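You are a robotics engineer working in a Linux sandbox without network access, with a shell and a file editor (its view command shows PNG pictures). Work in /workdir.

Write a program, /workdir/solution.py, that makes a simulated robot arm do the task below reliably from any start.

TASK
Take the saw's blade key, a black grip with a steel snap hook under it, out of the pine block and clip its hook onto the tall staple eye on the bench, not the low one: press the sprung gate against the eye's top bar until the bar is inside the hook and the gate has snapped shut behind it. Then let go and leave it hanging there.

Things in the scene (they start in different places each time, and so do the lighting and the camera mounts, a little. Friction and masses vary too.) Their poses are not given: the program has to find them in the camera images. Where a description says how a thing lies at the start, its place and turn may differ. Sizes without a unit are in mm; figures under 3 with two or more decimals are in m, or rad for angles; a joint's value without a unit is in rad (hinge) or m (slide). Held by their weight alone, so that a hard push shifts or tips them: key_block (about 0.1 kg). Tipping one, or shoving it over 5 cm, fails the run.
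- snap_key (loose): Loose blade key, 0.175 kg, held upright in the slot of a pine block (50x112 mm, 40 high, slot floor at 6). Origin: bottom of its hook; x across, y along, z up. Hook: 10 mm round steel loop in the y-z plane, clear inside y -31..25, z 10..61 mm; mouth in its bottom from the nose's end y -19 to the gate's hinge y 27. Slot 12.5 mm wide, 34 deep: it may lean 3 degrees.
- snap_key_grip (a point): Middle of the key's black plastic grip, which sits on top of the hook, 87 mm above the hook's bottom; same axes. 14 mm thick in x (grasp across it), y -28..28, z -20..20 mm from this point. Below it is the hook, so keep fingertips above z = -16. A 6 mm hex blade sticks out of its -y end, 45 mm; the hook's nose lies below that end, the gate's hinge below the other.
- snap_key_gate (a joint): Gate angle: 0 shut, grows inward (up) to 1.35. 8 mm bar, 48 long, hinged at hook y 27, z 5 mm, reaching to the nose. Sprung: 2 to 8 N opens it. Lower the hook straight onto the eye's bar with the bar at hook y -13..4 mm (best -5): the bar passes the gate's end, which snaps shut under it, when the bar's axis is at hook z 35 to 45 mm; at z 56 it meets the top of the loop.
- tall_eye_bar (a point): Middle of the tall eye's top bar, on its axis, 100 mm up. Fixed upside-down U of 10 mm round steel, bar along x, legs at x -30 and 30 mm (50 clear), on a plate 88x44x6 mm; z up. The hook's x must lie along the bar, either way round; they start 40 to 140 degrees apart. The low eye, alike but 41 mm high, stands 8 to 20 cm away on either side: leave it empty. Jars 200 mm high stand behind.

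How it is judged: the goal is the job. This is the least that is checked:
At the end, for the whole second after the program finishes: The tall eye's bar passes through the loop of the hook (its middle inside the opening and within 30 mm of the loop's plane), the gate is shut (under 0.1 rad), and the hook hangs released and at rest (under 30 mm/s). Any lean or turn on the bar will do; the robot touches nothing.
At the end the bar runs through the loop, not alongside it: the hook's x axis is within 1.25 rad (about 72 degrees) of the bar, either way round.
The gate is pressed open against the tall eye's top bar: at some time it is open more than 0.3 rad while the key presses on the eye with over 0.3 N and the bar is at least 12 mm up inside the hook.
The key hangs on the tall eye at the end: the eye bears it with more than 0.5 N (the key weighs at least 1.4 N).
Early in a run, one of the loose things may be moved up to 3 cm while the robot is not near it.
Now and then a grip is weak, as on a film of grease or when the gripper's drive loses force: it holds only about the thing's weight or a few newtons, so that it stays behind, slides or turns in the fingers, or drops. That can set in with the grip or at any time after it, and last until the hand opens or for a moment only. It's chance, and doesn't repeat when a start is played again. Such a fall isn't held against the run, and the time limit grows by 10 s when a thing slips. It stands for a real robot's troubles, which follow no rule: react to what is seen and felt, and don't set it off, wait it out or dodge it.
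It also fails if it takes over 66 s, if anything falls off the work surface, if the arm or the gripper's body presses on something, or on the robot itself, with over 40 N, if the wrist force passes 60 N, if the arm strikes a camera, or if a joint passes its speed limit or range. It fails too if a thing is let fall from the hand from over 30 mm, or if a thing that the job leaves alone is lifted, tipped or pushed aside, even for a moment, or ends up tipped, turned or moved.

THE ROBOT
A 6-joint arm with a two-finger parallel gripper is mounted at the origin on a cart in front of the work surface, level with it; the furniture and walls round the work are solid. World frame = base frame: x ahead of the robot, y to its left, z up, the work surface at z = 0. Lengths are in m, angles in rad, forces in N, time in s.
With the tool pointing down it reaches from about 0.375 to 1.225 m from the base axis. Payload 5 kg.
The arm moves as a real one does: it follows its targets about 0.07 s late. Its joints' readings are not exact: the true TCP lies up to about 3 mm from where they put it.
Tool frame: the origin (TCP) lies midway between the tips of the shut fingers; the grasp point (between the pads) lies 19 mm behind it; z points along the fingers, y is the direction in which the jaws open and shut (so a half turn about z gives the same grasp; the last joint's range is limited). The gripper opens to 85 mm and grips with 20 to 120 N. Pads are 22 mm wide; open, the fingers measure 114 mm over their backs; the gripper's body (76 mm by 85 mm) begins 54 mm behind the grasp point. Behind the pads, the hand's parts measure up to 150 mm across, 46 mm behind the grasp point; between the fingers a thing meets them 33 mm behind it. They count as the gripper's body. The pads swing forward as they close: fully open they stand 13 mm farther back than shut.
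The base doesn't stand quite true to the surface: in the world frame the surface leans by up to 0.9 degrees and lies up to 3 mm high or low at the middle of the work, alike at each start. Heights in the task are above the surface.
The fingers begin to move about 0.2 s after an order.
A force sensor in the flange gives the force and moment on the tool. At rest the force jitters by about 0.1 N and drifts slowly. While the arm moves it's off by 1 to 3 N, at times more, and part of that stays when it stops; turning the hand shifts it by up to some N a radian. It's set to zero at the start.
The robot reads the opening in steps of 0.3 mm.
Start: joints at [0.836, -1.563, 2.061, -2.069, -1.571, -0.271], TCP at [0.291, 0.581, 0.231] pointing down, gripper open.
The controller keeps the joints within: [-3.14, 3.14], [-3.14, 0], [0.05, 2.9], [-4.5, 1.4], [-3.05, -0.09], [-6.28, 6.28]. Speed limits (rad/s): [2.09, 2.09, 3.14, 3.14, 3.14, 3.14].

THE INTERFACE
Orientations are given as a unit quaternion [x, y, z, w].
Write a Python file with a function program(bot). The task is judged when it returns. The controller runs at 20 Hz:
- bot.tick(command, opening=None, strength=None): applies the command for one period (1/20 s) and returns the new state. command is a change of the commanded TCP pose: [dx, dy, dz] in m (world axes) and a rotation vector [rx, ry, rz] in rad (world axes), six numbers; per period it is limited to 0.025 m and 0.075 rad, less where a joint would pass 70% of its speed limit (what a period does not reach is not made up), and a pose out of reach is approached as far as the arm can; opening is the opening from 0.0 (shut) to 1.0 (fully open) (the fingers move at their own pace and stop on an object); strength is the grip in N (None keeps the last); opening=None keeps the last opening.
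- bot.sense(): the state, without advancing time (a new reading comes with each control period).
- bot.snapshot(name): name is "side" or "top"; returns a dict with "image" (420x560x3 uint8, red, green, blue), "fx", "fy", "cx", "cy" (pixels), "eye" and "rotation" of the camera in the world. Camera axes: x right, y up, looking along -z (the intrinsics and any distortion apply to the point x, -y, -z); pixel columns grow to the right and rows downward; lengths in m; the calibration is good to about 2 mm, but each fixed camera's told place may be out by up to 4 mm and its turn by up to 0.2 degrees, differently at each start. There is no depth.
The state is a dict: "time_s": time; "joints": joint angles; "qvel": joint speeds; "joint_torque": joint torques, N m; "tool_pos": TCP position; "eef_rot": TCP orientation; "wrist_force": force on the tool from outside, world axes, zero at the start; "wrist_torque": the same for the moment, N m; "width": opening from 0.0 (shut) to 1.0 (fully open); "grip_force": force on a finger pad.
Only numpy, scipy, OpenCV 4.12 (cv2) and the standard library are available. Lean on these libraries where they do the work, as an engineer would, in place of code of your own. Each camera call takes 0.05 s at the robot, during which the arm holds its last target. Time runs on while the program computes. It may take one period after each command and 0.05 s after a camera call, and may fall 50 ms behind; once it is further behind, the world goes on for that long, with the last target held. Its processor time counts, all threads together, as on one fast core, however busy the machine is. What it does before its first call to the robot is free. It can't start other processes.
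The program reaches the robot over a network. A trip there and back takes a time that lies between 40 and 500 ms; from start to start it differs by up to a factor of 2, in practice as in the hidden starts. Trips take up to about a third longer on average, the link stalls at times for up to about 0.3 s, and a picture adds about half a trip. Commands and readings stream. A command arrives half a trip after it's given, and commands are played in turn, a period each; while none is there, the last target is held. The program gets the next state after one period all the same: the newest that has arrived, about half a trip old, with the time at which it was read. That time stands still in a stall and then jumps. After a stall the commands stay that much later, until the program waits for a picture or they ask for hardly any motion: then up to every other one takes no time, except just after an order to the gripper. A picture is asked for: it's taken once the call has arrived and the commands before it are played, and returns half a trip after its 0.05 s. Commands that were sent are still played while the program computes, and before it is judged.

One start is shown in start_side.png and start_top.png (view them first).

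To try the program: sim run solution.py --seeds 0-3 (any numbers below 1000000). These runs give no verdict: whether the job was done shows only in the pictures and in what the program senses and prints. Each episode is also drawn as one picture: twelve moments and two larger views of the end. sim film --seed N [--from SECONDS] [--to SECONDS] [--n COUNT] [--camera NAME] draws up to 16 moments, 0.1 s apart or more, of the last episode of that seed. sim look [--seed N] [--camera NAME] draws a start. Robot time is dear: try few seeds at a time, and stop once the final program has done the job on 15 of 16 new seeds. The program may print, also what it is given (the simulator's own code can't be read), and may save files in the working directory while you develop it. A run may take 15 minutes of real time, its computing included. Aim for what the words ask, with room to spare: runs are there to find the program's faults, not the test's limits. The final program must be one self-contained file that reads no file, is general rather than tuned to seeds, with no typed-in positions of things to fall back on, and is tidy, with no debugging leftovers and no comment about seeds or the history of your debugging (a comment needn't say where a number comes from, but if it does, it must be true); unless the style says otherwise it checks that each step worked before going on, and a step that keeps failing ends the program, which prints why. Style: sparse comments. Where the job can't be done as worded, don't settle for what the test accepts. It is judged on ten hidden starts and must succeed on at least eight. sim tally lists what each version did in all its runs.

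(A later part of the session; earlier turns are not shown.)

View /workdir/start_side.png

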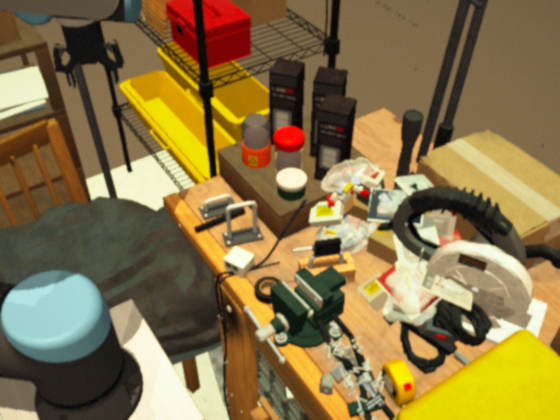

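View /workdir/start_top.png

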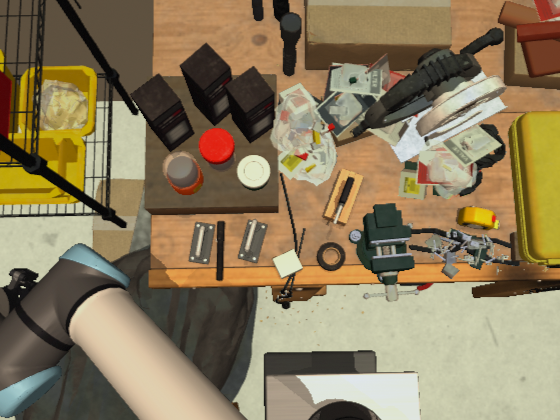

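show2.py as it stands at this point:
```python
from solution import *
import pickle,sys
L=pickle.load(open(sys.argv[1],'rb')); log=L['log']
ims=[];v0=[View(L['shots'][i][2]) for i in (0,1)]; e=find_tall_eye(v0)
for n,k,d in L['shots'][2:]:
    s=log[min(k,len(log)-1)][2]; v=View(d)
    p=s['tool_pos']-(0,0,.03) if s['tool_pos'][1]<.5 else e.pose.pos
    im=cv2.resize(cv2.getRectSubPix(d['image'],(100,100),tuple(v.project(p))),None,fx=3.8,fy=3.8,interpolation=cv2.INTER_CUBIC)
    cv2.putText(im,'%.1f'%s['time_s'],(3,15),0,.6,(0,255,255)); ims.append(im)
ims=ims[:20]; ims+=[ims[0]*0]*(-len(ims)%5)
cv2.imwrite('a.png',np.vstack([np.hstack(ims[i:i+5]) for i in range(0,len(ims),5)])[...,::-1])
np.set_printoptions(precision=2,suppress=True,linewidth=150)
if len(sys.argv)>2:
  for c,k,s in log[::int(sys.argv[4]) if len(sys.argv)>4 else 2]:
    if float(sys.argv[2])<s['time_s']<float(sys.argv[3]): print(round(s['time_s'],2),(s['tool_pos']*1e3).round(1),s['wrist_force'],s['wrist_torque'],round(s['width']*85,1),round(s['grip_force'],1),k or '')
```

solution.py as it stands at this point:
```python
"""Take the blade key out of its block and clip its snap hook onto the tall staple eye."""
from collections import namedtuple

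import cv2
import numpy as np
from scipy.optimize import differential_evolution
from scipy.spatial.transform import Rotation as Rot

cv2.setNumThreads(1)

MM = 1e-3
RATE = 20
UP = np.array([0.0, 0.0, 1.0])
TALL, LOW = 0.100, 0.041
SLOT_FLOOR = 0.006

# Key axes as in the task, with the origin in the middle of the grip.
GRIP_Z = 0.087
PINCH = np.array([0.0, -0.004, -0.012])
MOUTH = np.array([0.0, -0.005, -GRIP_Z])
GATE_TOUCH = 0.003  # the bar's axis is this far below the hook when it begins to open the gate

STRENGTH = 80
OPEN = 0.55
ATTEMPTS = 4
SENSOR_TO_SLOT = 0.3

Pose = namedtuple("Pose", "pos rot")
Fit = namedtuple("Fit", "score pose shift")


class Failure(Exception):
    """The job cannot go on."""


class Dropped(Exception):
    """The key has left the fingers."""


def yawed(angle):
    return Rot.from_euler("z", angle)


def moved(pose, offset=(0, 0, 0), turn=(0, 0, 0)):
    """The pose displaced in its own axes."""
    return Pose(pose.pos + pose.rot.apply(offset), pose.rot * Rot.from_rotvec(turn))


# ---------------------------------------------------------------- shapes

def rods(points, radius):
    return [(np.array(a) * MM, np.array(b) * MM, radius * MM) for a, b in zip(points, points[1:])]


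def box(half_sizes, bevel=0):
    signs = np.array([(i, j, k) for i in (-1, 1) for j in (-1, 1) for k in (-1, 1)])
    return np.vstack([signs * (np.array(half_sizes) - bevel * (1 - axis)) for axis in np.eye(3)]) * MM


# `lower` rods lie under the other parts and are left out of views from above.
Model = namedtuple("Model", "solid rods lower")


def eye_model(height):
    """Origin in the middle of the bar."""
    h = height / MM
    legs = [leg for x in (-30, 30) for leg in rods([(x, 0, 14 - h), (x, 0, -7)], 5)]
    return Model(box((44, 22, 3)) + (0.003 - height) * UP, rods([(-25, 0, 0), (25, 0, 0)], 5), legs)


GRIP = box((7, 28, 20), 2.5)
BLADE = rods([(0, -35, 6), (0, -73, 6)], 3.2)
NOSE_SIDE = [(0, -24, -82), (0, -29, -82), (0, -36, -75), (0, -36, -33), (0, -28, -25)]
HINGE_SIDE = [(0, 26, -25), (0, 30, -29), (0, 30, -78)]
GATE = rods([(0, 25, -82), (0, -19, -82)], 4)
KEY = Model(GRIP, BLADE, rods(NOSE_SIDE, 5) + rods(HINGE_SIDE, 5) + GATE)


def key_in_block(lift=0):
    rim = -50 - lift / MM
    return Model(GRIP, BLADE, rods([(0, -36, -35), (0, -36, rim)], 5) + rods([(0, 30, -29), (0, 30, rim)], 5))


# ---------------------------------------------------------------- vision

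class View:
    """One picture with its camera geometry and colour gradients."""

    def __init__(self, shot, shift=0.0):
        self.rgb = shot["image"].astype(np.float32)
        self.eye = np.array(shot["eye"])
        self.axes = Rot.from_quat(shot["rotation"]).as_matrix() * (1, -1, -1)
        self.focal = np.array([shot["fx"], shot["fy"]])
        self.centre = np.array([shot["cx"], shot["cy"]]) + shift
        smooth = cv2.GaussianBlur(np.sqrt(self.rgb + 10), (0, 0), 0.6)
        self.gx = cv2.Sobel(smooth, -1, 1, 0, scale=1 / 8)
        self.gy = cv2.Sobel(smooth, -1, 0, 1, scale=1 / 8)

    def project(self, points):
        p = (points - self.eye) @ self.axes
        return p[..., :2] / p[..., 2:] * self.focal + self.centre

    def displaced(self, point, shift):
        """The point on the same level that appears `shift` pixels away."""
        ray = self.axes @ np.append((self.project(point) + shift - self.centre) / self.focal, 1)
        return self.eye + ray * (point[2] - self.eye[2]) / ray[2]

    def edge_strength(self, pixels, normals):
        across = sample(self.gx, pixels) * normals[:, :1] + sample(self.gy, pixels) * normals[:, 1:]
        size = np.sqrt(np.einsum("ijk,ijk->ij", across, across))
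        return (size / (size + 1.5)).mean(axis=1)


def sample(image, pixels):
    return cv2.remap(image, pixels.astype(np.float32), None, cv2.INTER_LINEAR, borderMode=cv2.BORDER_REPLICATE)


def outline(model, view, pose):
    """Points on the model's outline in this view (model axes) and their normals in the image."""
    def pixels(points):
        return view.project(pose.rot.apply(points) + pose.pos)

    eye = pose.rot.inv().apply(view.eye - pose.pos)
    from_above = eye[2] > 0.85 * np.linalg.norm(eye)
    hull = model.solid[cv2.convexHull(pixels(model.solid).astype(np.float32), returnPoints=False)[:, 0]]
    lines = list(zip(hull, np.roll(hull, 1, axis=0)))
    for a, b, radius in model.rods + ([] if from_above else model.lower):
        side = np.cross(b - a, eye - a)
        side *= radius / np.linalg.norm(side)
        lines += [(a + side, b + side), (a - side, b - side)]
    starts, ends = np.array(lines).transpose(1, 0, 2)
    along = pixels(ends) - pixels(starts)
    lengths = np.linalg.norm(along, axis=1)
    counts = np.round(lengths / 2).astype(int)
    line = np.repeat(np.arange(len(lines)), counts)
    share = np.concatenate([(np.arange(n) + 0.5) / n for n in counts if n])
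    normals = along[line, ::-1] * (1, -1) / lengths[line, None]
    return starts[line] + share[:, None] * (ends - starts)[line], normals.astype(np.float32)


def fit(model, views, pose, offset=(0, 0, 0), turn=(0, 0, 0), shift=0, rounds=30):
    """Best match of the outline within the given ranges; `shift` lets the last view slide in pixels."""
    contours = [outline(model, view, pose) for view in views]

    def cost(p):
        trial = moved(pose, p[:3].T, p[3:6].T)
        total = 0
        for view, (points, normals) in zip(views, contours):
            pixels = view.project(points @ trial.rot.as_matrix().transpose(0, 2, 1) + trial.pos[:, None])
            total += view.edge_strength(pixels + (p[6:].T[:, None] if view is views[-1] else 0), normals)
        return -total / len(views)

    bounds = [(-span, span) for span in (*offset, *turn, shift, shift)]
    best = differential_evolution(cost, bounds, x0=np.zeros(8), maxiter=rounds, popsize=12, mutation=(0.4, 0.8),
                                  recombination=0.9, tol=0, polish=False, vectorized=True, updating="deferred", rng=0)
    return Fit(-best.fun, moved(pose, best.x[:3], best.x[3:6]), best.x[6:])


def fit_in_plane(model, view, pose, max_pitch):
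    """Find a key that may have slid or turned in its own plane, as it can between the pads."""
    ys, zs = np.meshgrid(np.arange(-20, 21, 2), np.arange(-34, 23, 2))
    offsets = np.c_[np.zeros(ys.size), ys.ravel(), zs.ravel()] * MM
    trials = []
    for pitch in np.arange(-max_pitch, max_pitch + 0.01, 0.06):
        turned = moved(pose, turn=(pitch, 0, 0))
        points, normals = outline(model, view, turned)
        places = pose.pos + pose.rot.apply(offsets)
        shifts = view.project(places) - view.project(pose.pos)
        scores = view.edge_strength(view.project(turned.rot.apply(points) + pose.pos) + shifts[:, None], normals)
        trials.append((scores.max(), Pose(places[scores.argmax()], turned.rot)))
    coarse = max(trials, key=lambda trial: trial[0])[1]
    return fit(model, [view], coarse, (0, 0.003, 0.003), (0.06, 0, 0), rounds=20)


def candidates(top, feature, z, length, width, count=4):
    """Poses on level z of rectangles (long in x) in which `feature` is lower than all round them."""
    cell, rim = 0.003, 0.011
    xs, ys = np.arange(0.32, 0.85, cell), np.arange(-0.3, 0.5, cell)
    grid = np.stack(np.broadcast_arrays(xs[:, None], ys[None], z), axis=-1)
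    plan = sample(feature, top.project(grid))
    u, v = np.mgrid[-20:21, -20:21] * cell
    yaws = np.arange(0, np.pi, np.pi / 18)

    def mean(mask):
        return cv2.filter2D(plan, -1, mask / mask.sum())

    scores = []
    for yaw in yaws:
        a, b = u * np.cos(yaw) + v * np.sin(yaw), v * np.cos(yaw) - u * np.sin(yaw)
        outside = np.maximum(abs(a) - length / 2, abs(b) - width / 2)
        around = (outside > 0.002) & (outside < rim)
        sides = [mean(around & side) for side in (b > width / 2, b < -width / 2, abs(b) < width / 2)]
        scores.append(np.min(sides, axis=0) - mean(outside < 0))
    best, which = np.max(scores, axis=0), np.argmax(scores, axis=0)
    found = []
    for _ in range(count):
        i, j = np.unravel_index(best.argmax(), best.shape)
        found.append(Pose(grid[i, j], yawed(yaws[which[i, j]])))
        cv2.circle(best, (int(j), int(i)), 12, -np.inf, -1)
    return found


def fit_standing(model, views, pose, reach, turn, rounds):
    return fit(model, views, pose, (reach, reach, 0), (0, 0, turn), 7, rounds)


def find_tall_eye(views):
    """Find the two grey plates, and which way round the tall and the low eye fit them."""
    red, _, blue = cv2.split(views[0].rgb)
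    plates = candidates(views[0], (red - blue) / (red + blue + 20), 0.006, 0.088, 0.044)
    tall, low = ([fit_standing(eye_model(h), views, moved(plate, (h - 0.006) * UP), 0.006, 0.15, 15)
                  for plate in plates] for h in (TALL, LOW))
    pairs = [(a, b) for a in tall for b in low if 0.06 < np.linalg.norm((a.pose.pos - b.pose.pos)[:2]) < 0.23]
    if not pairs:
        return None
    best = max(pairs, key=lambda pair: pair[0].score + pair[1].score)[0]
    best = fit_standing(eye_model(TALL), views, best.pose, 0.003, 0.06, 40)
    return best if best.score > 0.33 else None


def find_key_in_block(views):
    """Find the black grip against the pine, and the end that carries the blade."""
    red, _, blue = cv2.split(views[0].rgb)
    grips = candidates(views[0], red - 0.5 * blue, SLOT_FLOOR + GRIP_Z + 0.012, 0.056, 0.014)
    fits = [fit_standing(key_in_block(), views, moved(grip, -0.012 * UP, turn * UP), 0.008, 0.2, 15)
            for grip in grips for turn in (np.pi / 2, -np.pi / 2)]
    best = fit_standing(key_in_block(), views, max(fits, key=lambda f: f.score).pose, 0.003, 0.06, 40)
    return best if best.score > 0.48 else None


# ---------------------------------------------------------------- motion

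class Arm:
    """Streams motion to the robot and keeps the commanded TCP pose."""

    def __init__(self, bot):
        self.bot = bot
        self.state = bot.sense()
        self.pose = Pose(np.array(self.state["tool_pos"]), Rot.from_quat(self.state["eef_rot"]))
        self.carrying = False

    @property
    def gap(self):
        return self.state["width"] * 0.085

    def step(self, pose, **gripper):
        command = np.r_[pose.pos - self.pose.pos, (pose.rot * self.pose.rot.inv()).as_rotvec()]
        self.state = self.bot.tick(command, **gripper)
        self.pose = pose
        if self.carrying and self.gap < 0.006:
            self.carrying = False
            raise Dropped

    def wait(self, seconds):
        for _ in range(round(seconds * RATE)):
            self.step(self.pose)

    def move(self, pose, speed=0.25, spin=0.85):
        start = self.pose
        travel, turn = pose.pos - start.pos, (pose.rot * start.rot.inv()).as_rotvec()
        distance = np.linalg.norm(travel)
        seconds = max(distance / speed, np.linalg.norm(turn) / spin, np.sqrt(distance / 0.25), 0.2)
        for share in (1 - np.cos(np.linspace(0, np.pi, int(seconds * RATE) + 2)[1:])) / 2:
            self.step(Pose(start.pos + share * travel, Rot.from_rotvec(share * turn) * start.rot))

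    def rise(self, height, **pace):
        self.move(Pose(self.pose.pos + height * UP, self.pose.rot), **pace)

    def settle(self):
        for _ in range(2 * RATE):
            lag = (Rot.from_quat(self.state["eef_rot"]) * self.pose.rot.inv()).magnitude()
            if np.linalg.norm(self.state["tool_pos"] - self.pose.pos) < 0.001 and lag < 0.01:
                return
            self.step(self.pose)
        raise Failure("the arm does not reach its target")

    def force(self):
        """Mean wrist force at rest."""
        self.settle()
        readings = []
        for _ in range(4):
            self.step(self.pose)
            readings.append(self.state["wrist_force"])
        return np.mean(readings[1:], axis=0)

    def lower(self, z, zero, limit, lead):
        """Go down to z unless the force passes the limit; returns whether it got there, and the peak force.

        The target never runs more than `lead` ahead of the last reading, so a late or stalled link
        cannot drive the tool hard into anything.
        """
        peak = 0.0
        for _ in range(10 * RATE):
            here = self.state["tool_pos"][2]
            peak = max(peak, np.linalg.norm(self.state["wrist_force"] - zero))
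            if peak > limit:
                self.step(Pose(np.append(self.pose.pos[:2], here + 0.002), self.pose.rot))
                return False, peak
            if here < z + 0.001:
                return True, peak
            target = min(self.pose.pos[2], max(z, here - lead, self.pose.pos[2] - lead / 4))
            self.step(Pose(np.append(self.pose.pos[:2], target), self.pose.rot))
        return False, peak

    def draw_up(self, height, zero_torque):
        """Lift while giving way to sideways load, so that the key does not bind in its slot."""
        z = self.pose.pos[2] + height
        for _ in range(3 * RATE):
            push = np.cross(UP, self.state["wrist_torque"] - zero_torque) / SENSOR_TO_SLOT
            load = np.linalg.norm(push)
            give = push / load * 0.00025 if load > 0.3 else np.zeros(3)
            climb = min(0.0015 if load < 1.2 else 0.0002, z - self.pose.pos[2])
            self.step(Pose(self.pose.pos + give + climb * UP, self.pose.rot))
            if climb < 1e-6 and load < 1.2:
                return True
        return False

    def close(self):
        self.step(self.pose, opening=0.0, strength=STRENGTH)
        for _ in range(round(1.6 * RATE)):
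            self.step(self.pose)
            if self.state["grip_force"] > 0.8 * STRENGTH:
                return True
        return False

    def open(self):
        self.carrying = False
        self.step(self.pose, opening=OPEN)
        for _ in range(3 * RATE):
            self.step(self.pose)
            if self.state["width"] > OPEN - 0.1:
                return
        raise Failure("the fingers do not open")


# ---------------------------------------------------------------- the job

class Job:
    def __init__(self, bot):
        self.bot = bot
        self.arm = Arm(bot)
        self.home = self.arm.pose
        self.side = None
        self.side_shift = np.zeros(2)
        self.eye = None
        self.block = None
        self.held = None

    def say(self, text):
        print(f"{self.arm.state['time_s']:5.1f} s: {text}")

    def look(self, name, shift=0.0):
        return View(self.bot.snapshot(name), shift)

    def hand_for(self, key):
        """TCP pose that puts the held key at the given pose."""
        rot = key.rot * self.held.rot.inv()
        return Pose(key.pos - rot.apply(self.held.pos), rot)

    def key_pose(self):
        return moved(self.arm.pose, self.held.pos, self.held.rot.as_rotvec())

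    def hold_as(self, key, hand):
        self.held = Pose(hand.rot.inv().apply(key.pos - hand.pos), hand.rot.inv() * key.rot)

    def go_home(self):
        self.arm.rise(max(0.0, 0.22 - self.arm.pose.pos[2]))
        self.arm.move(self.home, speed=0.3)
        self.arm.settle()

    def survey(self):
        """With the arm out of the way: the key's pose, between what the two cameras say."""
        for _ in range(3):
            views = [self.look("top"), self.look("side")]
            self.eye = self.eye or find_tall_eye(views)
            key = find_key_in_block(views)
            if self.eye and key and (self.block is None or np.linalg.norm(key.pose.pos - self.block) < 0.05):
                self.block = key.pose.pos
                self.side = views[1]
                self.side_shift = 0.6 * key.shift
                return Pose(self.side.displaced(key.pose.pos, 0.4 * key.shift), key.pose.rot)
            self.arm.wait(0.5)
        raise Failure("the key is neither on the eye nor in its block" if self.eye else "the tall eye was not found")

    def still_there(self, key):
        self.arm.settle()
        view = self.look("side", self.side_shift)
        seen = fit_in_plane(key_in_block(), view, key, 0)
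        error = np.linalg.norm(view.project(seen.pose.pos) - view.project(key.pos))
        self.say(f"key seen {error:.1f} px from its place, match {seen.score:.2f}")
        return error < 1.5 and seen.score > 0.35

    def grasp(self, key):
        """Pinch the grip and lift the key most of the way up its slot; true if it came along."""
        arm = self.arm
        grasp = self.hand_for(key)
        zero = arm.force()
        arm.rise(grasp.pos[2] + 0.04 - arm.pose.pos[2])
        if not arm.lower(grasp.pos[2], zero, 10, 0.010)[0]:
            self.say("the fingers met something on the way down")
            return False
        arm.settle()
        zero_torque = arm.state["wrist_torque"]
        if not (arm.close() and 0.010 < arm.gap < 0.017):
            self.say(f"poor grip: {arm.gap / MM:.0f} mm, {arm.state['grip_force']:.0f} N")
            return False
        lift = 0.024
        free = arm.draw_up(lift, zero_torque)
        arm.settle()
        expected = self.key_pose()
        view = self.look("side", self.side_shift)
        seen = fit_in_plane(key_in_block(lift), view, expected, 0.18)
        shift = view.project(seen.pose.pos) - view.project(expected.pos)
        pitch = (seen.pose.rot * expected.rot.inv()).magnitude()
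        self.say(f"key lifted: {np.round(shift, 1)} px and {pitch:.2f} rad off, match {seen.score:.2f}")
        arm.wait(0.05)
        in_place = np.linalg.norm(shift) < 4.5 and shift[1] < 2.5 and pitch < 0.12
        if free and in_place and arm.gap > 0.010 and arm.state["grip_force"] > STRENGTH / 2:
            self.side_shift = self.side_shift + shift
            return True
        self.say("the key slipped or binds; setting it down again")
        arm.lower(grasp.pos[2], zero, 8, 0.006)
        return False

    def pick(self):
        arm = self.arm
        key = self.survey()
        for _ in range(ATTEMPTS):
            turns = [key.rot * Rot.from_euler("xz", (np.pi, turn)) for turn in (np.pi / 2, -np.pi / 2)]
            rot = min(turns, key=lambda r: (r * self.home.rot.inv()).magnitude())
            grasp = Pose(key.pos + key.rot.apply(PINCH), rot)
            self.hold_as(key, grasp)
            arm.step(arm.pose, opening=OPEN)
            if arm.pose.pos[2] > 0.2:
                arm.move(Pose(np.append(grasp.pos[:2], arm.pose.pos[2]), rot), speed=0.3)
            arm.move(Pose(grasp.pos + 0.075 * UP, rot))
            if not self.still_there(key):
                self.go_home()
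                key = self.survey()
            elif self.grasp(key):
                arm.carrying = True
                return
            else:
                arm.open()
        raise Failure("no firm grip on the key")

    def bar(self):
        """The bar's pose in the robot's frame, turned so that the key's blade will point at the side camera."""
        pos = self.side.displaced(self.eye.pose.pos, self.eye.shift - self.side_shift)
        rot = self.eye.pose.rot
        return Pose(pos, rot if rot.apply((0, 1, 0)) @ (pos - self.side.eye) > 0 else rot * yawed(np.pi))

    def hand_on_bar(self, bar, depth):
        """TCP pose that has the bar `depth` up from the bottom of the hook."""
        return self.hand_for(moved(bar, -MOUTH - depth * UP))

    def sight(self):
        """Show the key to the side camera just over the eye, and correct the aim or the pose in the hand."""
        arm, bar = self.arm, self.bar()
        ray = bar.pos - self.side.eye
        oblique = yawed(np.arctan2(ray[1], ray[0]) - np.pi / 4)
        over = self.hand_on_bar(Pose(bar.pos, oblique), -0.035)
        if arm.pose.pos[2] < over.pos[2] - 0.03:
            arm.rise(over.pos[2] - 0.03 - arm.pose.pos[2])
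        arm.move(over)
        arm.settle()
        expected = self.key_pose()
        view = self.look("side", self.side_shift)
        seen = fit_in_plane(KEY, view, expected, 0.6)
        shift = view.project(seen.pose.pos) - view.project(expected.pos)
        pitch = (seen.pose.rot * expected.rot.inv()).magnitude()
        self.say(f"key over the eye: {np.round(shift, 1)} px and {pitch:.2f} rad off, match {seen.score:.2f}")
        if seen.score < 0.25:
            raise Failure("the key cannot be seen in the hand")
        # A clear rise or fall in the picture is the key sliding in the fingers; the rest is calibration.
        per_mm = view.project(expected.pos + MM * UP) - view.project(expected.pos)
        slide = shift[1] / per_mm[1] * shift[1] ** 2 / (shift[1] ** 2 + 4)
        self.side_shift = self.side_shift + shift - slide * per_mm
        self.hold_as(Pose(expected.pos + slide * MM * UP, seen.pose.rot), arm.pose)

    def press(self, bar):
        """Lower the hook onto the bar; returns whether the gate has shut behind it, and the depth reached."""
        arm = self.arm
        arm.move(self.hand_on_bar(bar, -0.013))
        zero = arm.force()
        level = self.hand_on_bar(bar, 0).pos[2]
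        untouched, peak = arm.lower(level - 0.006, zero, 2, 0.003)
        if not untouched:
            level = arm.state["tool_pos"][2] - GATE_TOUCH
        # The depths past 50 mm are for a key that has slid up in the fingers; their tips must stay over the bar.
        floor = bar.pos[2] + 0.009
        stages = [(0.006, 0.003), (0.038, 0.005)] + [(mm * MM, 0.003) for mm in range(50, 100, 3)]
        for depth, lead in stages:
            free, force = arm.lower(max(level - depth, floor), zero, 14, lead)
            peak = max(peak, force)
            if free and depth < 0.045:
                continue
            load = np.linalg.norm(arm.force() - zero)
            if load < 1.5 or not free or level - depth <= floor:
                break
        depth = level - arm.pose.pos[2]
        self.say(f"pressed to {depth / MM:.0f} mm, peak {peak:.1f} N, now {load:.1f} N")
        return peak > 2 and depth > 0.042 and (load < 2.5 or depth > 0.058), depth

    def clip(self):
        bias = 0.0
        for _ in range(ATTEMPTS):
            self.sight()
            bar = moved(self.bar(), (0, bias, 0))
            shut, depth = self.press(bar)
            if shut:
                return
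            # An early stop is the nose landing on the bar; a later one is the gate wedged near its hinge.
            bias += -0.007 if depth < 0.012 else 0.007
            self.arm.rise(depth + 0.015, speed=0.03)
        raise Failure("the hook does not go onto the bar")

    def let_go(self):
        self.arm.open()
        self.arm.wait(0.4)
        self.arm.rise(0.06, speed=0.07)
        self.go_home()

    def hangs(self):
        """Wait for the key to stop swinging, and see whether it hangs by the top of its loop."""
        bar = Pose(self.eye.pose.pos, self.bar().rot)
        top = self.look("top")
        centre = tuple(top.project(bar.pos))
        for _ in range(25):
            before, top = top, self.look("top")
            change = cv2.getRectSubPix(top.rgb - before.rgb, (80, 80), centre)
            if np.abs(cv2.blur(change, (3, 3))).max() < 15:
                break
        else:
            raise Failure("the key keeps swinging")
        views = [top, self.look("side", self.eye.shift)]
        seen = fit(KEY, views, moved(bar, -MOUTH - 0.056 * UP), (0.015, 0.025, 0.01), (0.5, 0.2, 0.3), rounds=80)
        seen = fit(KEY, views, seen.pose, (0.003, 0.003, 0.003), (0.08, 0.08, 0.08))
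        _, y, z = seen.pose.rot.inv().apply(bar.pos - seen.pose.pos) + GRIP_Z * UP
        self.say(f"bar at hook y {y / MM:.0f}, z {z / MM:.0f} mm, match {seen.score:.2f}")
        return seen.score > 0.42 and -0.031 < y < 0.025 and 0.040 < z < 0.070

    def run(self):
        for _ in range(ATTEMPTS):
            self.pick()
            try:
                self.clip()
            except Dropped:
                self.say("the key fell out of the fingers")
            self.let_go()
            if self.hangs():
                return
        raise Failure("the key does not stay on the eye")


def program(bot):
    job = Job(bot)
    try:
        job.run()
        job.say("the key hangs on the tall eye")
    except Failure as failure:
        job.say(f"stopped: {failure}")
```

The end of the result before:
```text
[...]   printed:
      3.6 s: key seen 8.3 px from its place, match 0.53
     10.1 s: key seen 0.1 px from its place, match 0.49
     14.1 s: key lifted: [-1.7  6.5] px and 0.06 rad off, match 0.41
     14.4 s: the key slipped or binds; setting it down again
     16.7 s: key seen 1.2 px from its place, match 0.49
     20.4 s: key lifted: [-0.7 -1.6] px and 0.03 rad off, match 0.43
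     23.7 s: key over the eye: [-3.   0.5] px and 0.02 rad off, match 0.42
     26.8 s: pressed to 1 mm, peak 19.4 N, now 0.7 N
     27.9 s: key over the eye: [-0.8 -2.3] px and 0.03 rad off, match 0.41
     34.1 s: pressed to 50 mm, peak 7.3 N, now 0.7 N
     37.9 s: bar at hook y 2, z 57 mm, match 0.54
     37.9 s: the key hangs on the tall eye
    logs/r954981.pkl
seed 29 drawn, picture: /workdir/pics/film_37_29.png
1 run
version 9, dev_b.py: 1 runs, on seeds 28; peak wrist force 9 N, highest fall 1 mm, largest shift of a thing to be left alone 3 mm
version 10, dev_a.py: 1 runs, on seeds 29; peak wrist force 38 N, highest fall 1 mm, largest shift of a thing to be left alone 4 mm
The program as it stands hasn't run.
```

```bash
cd /workdir; python3 - <<'E'
s=open('solution.py').read()
s=s.replace("def candidates(top, feature, z, length, width, count=4):","def candidates(top, feature, z, length, width, count):")
s=s.replace("0.006, 0.088, 0.044)","0.006, 0.088, 0.044, 8)").replace("0.056, 0.014)","0.056, 0.014, 4)")
s=s.replace("                self.block = key.pose.pos\n","")
s=s.replace("                arm.carrying = True\n","                self.block = key.pos\n                arm.carrying = True\n")
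open('solution.py','w').write(s)
E
cat > f_c.py <<'E'

_p=Job.press; N={'p':0}
def press(self,bar):
    N['p']+=1; a=self.arm
    if N['p']==1:
        a.move(self.hand_on_bar(bar,-.013)); o=.10
        for i in range(45):
            a.step(a.pose,opening=o); a.wait(.4); g=a.state['grip_force']; print(round(o,4),round(g,1),end=' | ')
            if g<WEAK: break
            o+=min(.01,max(.0003,(g-WEAK*.7)*.00022))
        print()
    return _p(self,bar)
Job.press=press; WEAK=2.5
E
cat solution.py f_c.py rec_tail.py > dev_c.py; sim run dev_c.py --seeds 30; python3 show2.py logs/r769406b.pkl
```

View /workdir/a.png

```text
seed 30: ran (31.67 s, 1.52 s of it while the program computed)
  peaks (forces smoothed over 0.04 s; joint_speed as a share of its limit): {'wrist_N': 3.47, 'joint_speed': 0.48}
  printed:
      4.1 s: key seen 0.2 px from its place, match 0.57
      7.9 s: key lifted: [-0.5 -0.1] px and 0.02 rad off, match 0.51
     11.4 s: key over the eye: [-3.4  0.2] px and 0.01 rad off, match 0.53
    0.1 77.8 | 0.11 77.8 | 0.12 77.8 | 0.13 77.8 | 0.14 77.8 | 0.15 66.8 | 0.16 19.0 | 0.1638 0.5 | 
     21.9 s: pressed to 50 mm, peak 2.4 N, now 1.5 N
     25.9 s: bar at hook y 24, z 77 mm, match 0.34
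     30.2 s: stopped: the key is neither on the eye nor in its block
    logs/r803600.pkl
seed 30 drawn, picture: /workdir/pics/film_39_30.png
1 run
```

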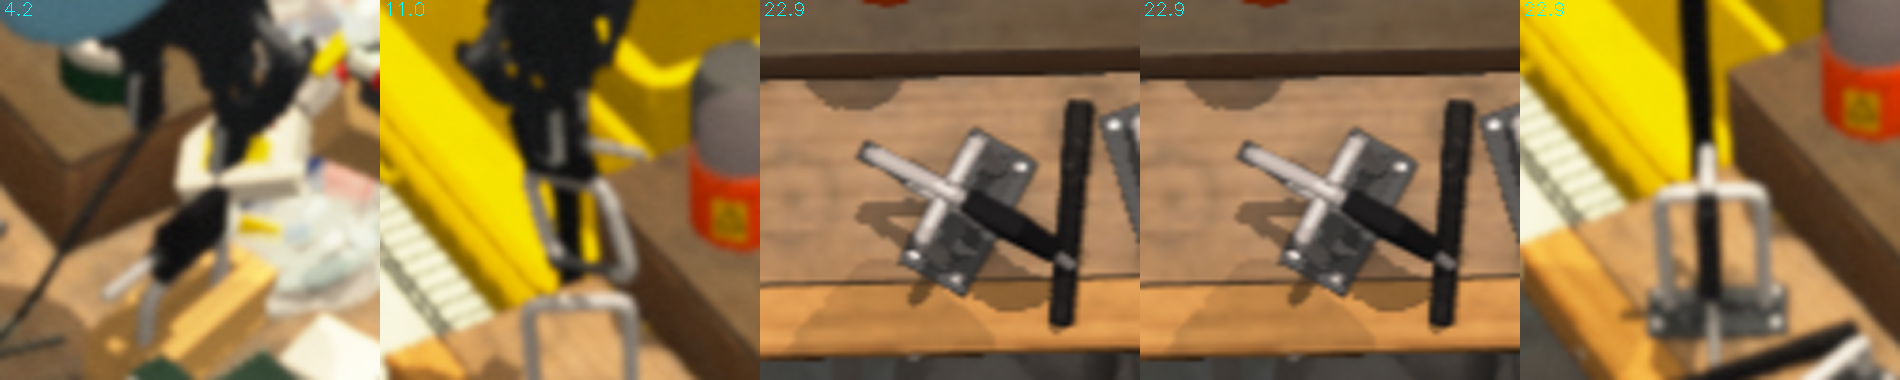

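```bash
cd /workdir; python3 show2.py logs/r803600.pkl 15.4 23 3; sim film --seed 30 --from 15.5 --to 23.5 --n 16 --camera side; cp a.png b.png
```

View /workdir/b.png

```text
15.52 [425.4 180.2 187.9] [-1.26 -0.86 -2.  ] [ 0.09 -0.02  0.04] 14.0 1.8 
15.68 [425.5 180.2 188.1] [-1.43 -0.83  1.2 ] [0.04 0.05 0.04] 14.0 0.8 
15.82 [425.6 180.2 188.1] [-1.48 -0.6   1.1 ] [0.03 0.06 0.02] 14.0 0.9 
15.97 [425.5 180.2 188.1] [-1.45 -0.69  1.08] [0.02 0.07 0.02] 14.0 0.9 
16.12 [425.5 180.2 188.1] [-1.48 -0.66  1.28] [0.02 0.07 0.04] 14.0 0.9 
16.27 [425.6 180.3 187.7] [-1.57 -0.7   1.19] [0.01 0.07 0.03] 14.0 1.2 
16.43 [425.6 180.2 185.6] [-1.65 -0.55  1.42] [-0.05  0.05  0.02] 14.0 1.1 
16.57 [425.6 180.2 184.4] [-1.65 -1.09  1.08] [-0.05  0.07  0.03] 14.0 1.3 
16.73 [425.6 180.2 182.6] [-1.19 -1.03  1.53] [-0.07  0.09  0.02] 14.0 1.4 
16.88 [425.6 180.2 181.2] [-1.43 -0.65  2.45] [-0.07  0.09  0.03] 14.0 1.5 
17.02 [425.6 180.2 179.5] [-1.43 -1.16  2.23] [-0.07  0.11  0.04] 14.0 1.6 
17.18 [425.7 180.2 178.1] [-1.65 -1.3   2.94] [-0.1   0.12  0.03] 14.0 1.9 
17.32 [425.7 180.2 176.5] [-1.71 -1.29  3.47] [-0.09  0.13  0.05] 14.0 2.0 
17.48 [425.4 180.2 177.5] [-1.29 -0.49  2.16] [ 0.08 -0.06  0.02] 14.0 1.0 
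17.62 [425.7 180.2 177.8] [-1.26 -1.12  1.09] [-0.03  0.05  0.03] 14.0 0.9 
17.77 [425.5 180.2 175.8] [-1.09 -0.75  1.08] [ 0.02 -0.06  0.04] 14.0 0.6 
17.9 [425.6 180.2 174.8] [-1.38 -0.65  0.72] [0.04 0.02 0.04] 14.0 0.5 
18.07 [425.6 180.2 172.7] [-0.93 -1.02  0.99] [ 0.02 -0.03  0.06] 14.0 0.5 
18.12 [425.6 180.2 172.4] [-1.08 -0.75  0.87] [ 0.02 -0.    0.04] 14.0 0.5 
18.38 [425.6 180.2 170.3] [-1.11 -0.99  0.65] [ 0.03 -0.05  0.05] 14.0 0.5 
18.52 [425.6 180.2 169.5] [-1.13 -1.07  0.67] [ 0.02 -0.05  0.02] 14.0 0.5 
18.67 [425.6 180.2 168.3] [-1.33 -0.67  0.88] [ 0.01 -0.04  0.02] 14.0 0.6 
18.82 [425.6 180.2 167.8] [-1.73 -1.02  1.52] [-0.02  0.15  0.03] 14.0 1.1 
18.97 [425.6 180.3 164.9] [-1.27 -1.24  1.5 ] [0.03 0.06 0.05] 14.0 0.6 
19.12 [425.6 180.2 162.3] [-1.32 -0.88  0.76] [0.03 0.03 0.05] 14.0 0.6 
19.24 [425.6 180.2 160.1] [-1.68 -1.3   1.22] [-0.05  0.08  0.04] 14.0 0.9 
19.42 [425.6 180.2 156.9] [-1.23 -1.17  1.52] [0.   0.05 0.05] 14.0 0.6 
19.57 [425.6 180.2 154.5] [-0.88 -0.87  1.63] [-0.05  0.11  0.01] 14.0 1.0 
19.73 [425.6 180.2 151.3] [-1.36 -0.64  0.74] [0.01 0.02 0.03] 14.0 0.6 
19.88 [425.6 180.2 148.7] [-1.31 -1.38  0.84] [-0.02  0.05  0.04] 14.0 0.8 
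20.02 [425.6 180.2 146. ] [-1.53 -1.3   1.91] [-0.02  0.05  0.04] 14.0 1.0 
20.18 [425.6 180.2 143.2] [-1.26 -0.85  2.28] [-0.04  0.11  0.02] 14.0 1.3 
20.31 [425.6 180.2 140.8] [-1.52 -1.38  2.92] [-0.1   0.13  0.02] 14.0 1.7 
20.48 [425.7 180.2 137.8] [-1.31 -1.07  3.19] [-0.08  0.14  0.03] 14.0 1.9 
20.62 [425.5 180.2 136.1] [-1.13 -0.53  0.95] [-0.   -0.05  0.02] 14.0 0.3 
20.76 [425.6 180.2 135.7] [-1.13 -1.09  1.42] [0.   0.03 0.03] 14.0 0.3 
20.92 [425.6 180.2 133.5] [-0.47 -0.7   0.7 ] [-0.01 -0.03  0.02] 14.0 0.3 
21.07 [425.6 180.2 132.5] [-1.1  -0.63  1.63] [-0.02  0.03  0.01] 14.0 0.3 
21.22 [425.6 180.2 130.5] [-1.37 -0.99  1.23] [-0.02  0.01  0.04] 14.0 0.3 
21.36 [425.6 180.3 129.3] [-1.38 -1.36  2.05] [-0.01  0.07  0.05] 14.0 0.3 
21.52 [425.6 180.2 127.3] [-1.51 -0.76  1.92] [-0.02  0.07  0.04] 14.0 0.3 
21.66 [425.7 180.2 126.1] [-1.25 -0.96  2.47] [-0.04  0.12  0.02] 14.0 0.5 
21.82 [425.6 180.2 124.3] [-1.14 -1.05  2.59] [-0.04  0.1   0.03] 14.0 0.4 
21.94 [425.6 180.2 124.1] [-1.37 -1.07  2.54] [-0.05  0.13  0.03] 14.0 0.5 
22.12 [425.6 180.2 124.2] [-1.4  -0.93  2.49] [-0.04  0.13  0.03] 14.0 0.5 
22.27 [425.6 180.2 124.1] [-1.42 -1.11  2.62] [-0.04  0.13  0.04] 14.0 0.5 
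22.43 [425.7 180.2 124.2] [-1.1  -0.79  2.6 ] [0.04 0.   0.03] 27.1 0.0 
22.57 [425.7 180.2 124.2] [-1.03 -0.75  2.35] [ 0.05 -0.    0.03] 46.4 0.0 
22.73 [425.7 180.2 124.2] [-1.14 -0.72  2.34] [ 0.05 -0.    0.04] 46.7 0.0 
22.88 [425.7 180.2 124.2] [-1.02 -0.84  2.46] [0.06 0.01 0.03] 46.7 0.0 
picture: /workdir/pics/part_1_30.png
```

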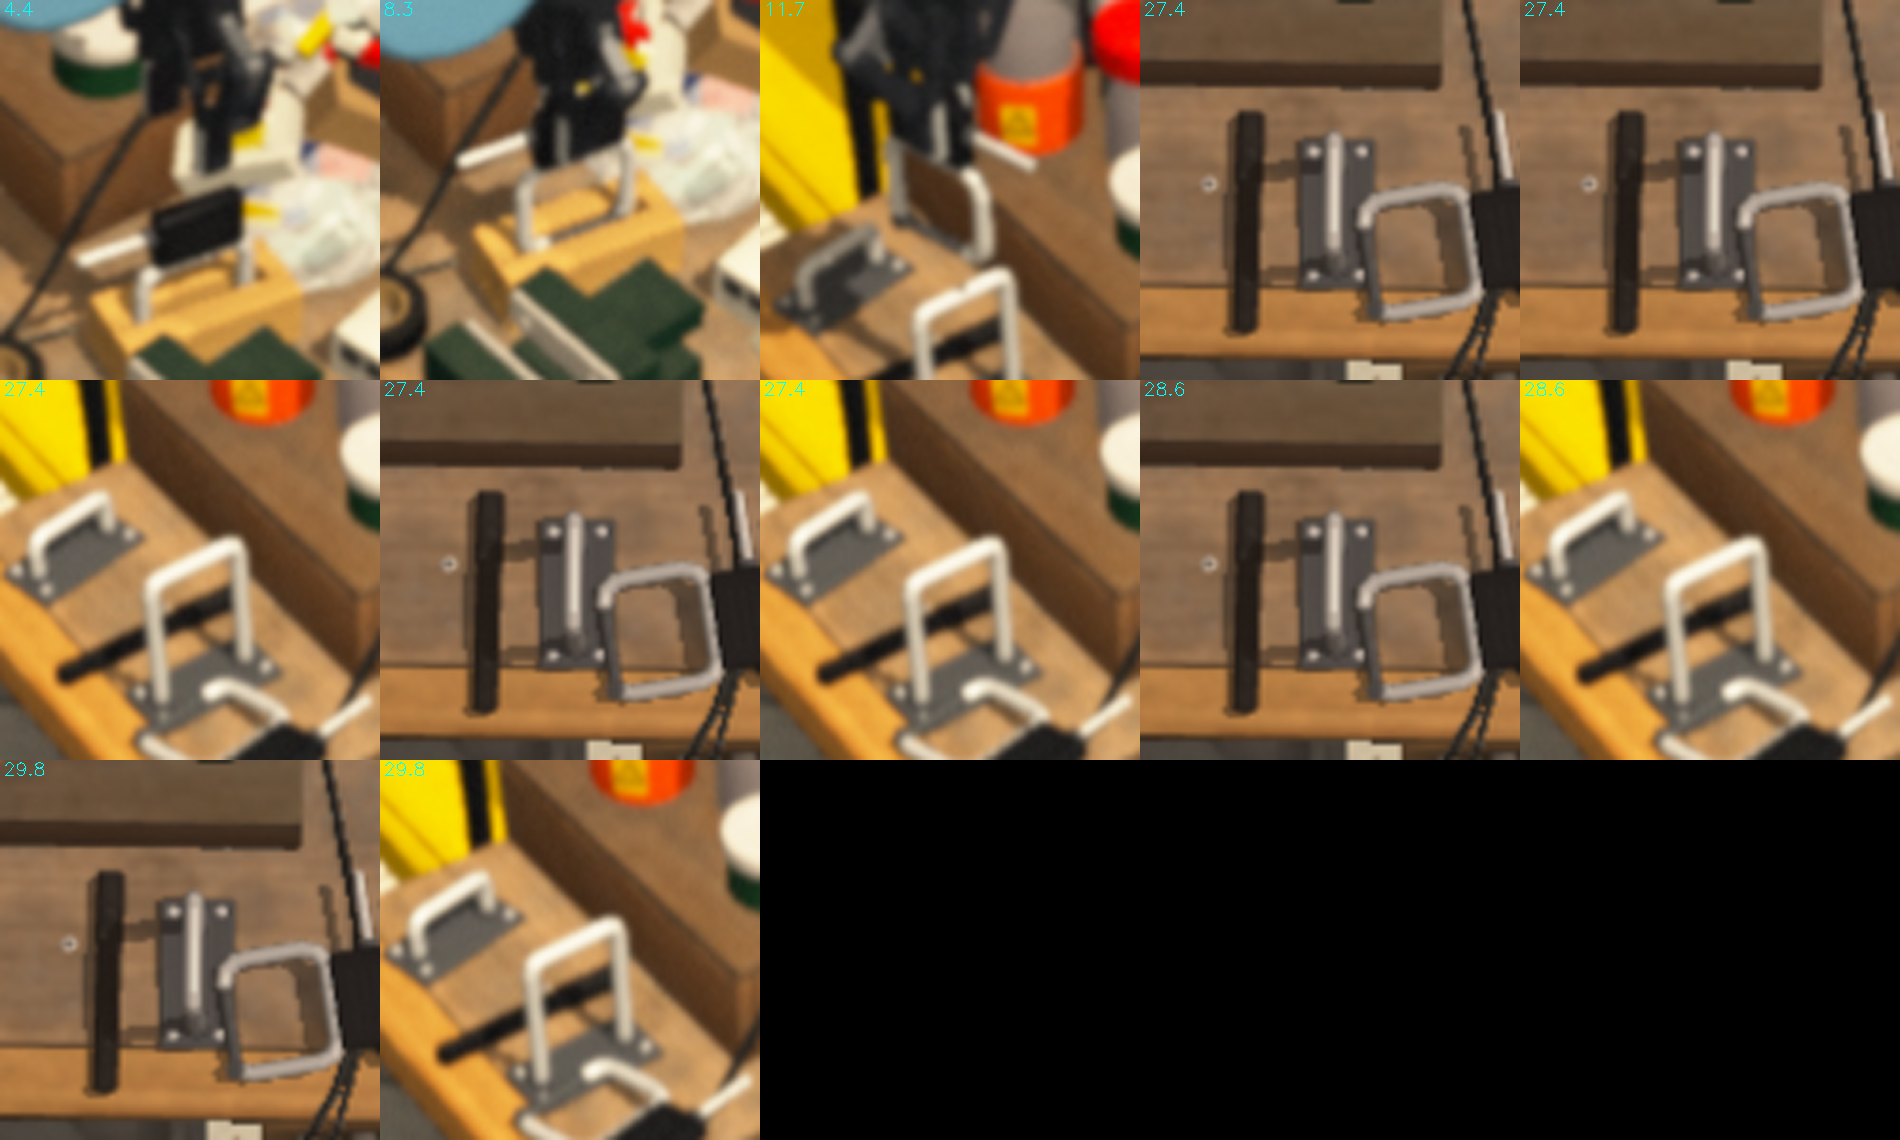

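```bash
cd /workdir; cat > f_c.py <<'E'

_p=Job.press; N={'p':0}
def press(self,bar):
    N['p']+=1; a=self.arm
    if N['p']==1:
        a.move(self.hand_on_bar(bar,-.013)); o=.156
        for i in range(45):
            a.step(a.pose,opening=o); a.wait(.45); g=a.state['grip_force']; print(round(o,4),round(g,1),end=' | ')
            if g<WEAK: break
            o+=max(.00008,(g-WEAK)/9000)
        print()
    return _p(self,bar)
Job.press=press
E
(cat solution.py f_c.py; echo WEAK=2.2; cat rec_tail.py) > dev_c.py; (cat solution.py f_c.py; echo WEAK=3.5; cat rec_tail.py) > dev_d.py; sim run dev_c.py --seeds 30 & sim run dev_d.py --seeds 31; wait
```

```text
seed 30: ran (31.39 s, 0.55 s of it while the program computed)
  peaks (forces smoothed over 0.04 s; joint_speed as a share of its limit): {'wrist_N': 11.43, 'joint_speed': 0.48}
  printed:
      3.8 s: key seen 0.2 px from its place, match 0.57
      7.6 s: key lifted: [-0.5 -0.1] px and 0.03 rad off, match 0.51
     11.0 s: key over the eye: [-3.3  0.3] px and 0.01 rad off, match 0.53
    0.156 38.4 | 0.16 19.2 | 0.1619 9.7 | 0.1628 5.5 | 0.1631 3.7 | 0.1633 2.9 | 0.1634 2.5 | 0.1635 2.1 | 
     25.2 s: pressed to 67 mm, peak 13.6 N, now 7.3 N
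     29.2 s: bar at hook y 5, z 58 mm, match 0.48
     29.2 s: the key hangs on the tall eye
    logs/r803600b.pkl
seed 30 drawn, picture: /workdir/pics/film_41_30.png
1 run
seed 31: ran (52.75 s, 0.89 s of it while the program computed)
  peaks (forces smoothed over 0.04 s; joint_speed as a share of its limit): {'wrist_N': 3.69, 'joint_speed': 0.48}
  printed:
      4.5 s: key seen 0.2 px from its place, match 0.51
      8.6 s: key lifted: [-0.4 -0.8] px and 0.00 rad off, match 0.41
     11.5 s: key over the eye: [-1.1  0.6] px and 0.02 rad off, match 0.44
    0.156 77.9 | 0.1643 0.0 | 
     19.4 s: pressed to 50 mm, peak 1.3 N, now 0.8 N
     22.1 s: key over the eye: [-4.9  6.8] px and 0.47 rad off, match 0.27
     29.0 s: pressed to 50 mm, peak 1.4 N, now 1.0 N
     31.8 s: key over the eye: [-8.1 -3.3] px and 0.65 rad off, match 0.29
     39.0 s: pressed to 50 mm, peak 1.4 N, now 0.7 N
     41.8 s: key over the eye: [-7.3 -1.3] px and 0.66 rad off, match 0.30
     49.1 s: pressed to 50 mm, peak 1.4 N, now 0.7 N
     51.3 s: stopped: the hook does not go onto the bar
    logs/r303374.pkl
seed 31 drawn, picture: /workdir/pics/film_40_31.png
1 run
```

```bash
cd /workdir; python3 show2.py logs/r803600b.pkl 15.4 25.6 3
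```

View /workdir/a.png

```text
15.54 [425.4 180.3 187.9] [-1.47 -0.64 -2.21] [ 0.02 -0.04  0.04] 14.0 2.1 
15.68 [425.4 180.3 187.9] [-1.61 -0.91 -2.19] [ 0.03 -0.03  0.02] 14.0 2.1 
15.84 [425.4 180.3 187.9] [-1.59 -0.73 -2.19] [ 0.03 -0.03  0.04] 14.0 2.1 
16.0 [425.4 180.3 187.9] [-1.58 -0.71 -2.21] [ 0.02 -0.03  0.04] 14.0 2.1 
16.13 [425.4 180.3 187.9] [-1.46 -0.81 -2.19] [ 0.03 -0.03  0.03] 14.0 2.1 
16.3 [425.4 180.3 187.3] [-1.67 -0.62 -1.66] [ 0.03 -0.03  0.03] 14.0 2.1 
16.45 [425.4 180.3 185.1] [-1.48 -0.34 -2.41] [ 0.04 -0.03  0.02] 14.0 2.1 
16.6 [425.4 180.3 183.8] [-1.36 -0.82 -2.16] [ 0.03 -0.03  0.03] 14.0 2.1 
16.75 [425.3 180.3 181.8] [-1.43 -0.67 -1.66] [ 0.03 -0.01  0.02] 14.0 2.1 
16.9 [425.4 180.3 180.2] [-0.94 -0.74 -1.8 ] [ 0.03 -0.01  0.03] 14.0 2.1 
17.04 [425.5 180.3 178.5] [-1.57 -0.32  0.36] [0.12 0.18 0.03] 14.0 2.4 
17.2 [425.3 180.3 179.9] [-1.5  -1.21 -0.33] [-0.02  0.02  0.03] 14.0 2.0 
17.35 [425.5 180.3 179.5] [-1.32 -0.6   0.46] [ 0.07 -0.01  0.03] 14.0 2.3 
17.48 [425.5 180.3 177.9] [-1.03 -0.45  0.16] [ 0.14 -0.02  0.03] 14.0 2.4 
17.64 [425.5 180.3 176.3] [-1.34 -0.31  0.48] [0.16 0.09 0.03] 14.0 2.4 
17.8 [425.5 180.3 174.6] [-1.85 -0.72  1.23] [0.12 0.11 0.04] 14.0 2.4 
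17.93 [425.5 180.3 173.1] [-1.5  -0.63  1.49] [0.01 0.14 0.04] 14.0 2.4 
18.1 [425.5 180.2 171.3] [-1.43 -1.29  1.51] [-0.15  0.14  0.04] 14.0 2.5 
18.12 [425.5 180.3 171.1] [-1.5  -1.21  1.44] [-0.14  0.16  0.04] 14.0 2.5 
18.39 [425.6 180.2 170. ] [-1.59 -1.49  1.39] [-0.16  0.15  0.05] 14.0 2.5 
18.54 [425.6 180.3 169.5] [-1.81 -2.2   2.51] [-0.2   0.29  0.05] 14.0 2.8 
18.68 [425.6 180.2 166.3] [-1.74 -1.33  2.88] [-0.19  0.23  0.01] 14.0 2.7 
18.84 [425.7 180.2 164. ] [-1.88 -1.46  2.86] [-0.19  0.18  0.04] 14.0 2.6 
18.99 [425.7 180.3 161. ] [-0.64 -1.58  2.8 ] [-0.07 -0.05  0.05] 14.0 2.7 
19.14 [425.7 180.3 158.9] [-1.28 -0.99  3.04] [0.05 0.01 0.04] 14.0 2.7 
19.27 [425.7 180.3 156.4] [-1.23 -1.24  2.55] [ 0.11 -0.03  0.05] 14.0 2.7 
19.44 [425.8 180.3 153.7] [-1.01 -0.52  2.65] [ 0.1  -0.04  0.03] 14.0 2.7 
19.59 [425.7 180.3 151.1] [-0.9  -0.84  2.94] [ 0.12 -0.03  0.03] 14.0 2.7 
19.75 [425.7 180.3 148.3] [-0.8  -0.13  2.34] [ 0.12 -0.02  0.04] 14.0 2.7 
19.9 [425.7 180.3 145.7] [-1.01 -0.51  1.58] [ 0.17 -0.06  0.02] 14.0 2.7 
20.04 [425.5 180.3 143. ] [-1.35 -0.68 -1.31] [ 0.1  -0.    0.03] 14.0 2.0 
20.2 [425.3 180.3 140.2] [-1.12 -0.53 -0.91] [0.02 0.01 0.02] 14.0 1.7 
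20.33 [425.3 180.3 138. ] [-1.17 -0.69 -2.15] [-0.02  0.    0.02] 14.0 1.5 
20.5 [425.4 180.3 137.8] [-0.86 -0.45 -1.33] [ 0.04 -0.02  0.01] 14.0 1.5 
20.65 [425.4 180.3 135.9] [-1.13 -0.5  -1.83] [ 0.04 -0.01  0.03] 14.0 1.5 
20.77 [425.3 180.3 134.6] [-0.63 -0.92 -1.51] [ 0.04 -0.    0.05] 14.0 1.5 
20.93 [425.4 180.3 132.6] [-0.5  -0.85 -1.95] [ 0.04 -0.01  0.03] 14.0 1.5 
21.1 [425.4 180.3 131. ] [-0.73 -0.66 -1.59] [ 0.05 -0.01  0.03] 14.0 1.5 
21.24 [425.4 180.3 129.2] [-1.08 -1.   -1.37] [ 0.05 -0.02  0.04] 14.0 1.5 
21.39 [425.4 180.3 127.6] [-1.4  -1.26 -1.41] [ 0.04 -0.    0.04] 14.0 1.5 
21.55 [425.4 180.3 126. ] [-3.25 -1.15  3.49] [-0.07  0.54  0.03] 14.0 2.6 
21.68 [425.5 180.3 126. ] [-3.5  -1.26  3.71] [-0.09  0.65  0.03] 14.0 2.9 
21.85 [425.5 180.3 126. ] [-4.14 -1.46  4.68] [-0.1   0.74  0.04] 14.0 3.1 
21.97 [425.7 180.3 124.8] [-6.28 -1.69 10.47] [-0.23  1.54  0.03] 14.0 6.5 
22.15 [425.6 180.2 123.2] [-4.83 -1.59  7.4 ] [-0.18  1.13  0.03] 14.0 4.5 
22.28 [425.6 180.3 123.2] [-4.95 -1.63  7.64] [-0.19  1.18  0.02] 14.0 4.5 
22.45 [425.6 180.3 123.1] [-5.79 -1.59  8.71] [-0.23  1.32  0.03] 14.0 4.9 
22.6 [425.7 180.3 121.4] [-6.07 -1.7   8.1 ] [-0.19  1.43  0.04] 14.0 5.2 
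22.75 [425.6 180.3 120.1] [-4.32 -1.42  5.58] [-0.13  0.93  0.03] 14.0 3.4 
22.9 [425.5 180.3 120.1] [-4.39 -1.51  5.66] [-0.15  0.99  0.04] 14.0 3.4 
23.04 [425.5 180.3 120. ] [-5.05 -1.83  6.49] [-0.17  1.11  0.04] 14.0 3.6 
23.2 [425.6 180.3 118.2] [-5.3  -1.53  5.89] [-0.15  1.14  0.04] 14.0 3.8 
23.34 [425.5 180.2 117.1] [-4.18 -1.7   4.73] [-0.11  0.85  0.04] 14.0 2.9 
23.49 [425.5 180.3 117.1] [-4.32 -1.73  4.86] [-0.11  0.9   0.04] 14.0 3.0 
23.65 [425.5 180.3 117. ] [-4.78 -1.57  5.85] [-0.14  1.03  0.04] 14.0 3.3 
23.8 [425.5 180.3 115.2] [-5.02 -1.9   5.41] [-0.11  1.04  0.04] 14.0 3.3 
23.95 [425.5 180.3 114. ] [-4.15 -1.46  4.59] [-0.09  0.86  0.05] 14.0 2.8 
24.1 [425.5 180.3 114. ] [-4.33 -1.64  4.6 ] [-0.1   0.88  0.04] 14.0 2.8 
24.25 [425.5 180.3 114. ] [-4.91 -1.65  5.48] [-0.12  1.03  0.04] 14.0 3.1 
24.4 [425.5 180.3 112.1] [-4.69 -1.53  4.94] [-0.1   0.99  0.05] 14.0 2.9 
24.53 [425.5 180.3 111. ] [-3.76 -1.2   4.47] [-0.09  0.86  0.04] 14.0 2.7 
24.7 [425.5 180.3 111. ] [-4.07 -1.37  4.72] [-0.1   0.9   0.04] 14.0 2.8 
24.85 [425.5 180.3 111. ] [-4.31 -1.56  5.52] [-0.13  1.05  0.04] 14.0 3.0 
24.99 [425.5 180.3 109.4] [-3.3  -1.51  4.54] [-0.09  0.89  0.03] 14.0 2.8 
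25.15 [425.5 180.3 109. ] [-3.78 -1.52  4.8 ] [-0.11  0.94  0.05] 14.0 2.8 
25.28 [425.5 180.3 109.1] [-3.61 -1.63  4.62] [-0.11  0.91  0.04] 14.0 2.8 
25.44 [425.5 180.3 109. ] [-3.55 -1.51  4.7 ] [-0.09  0.91  0.05] 14.0 2.8 
25.58 [425.5 180.3 109. ] [-0.68 -0.83  0.2 ] [0.01 0.   0.03] 16.2 0.0
```

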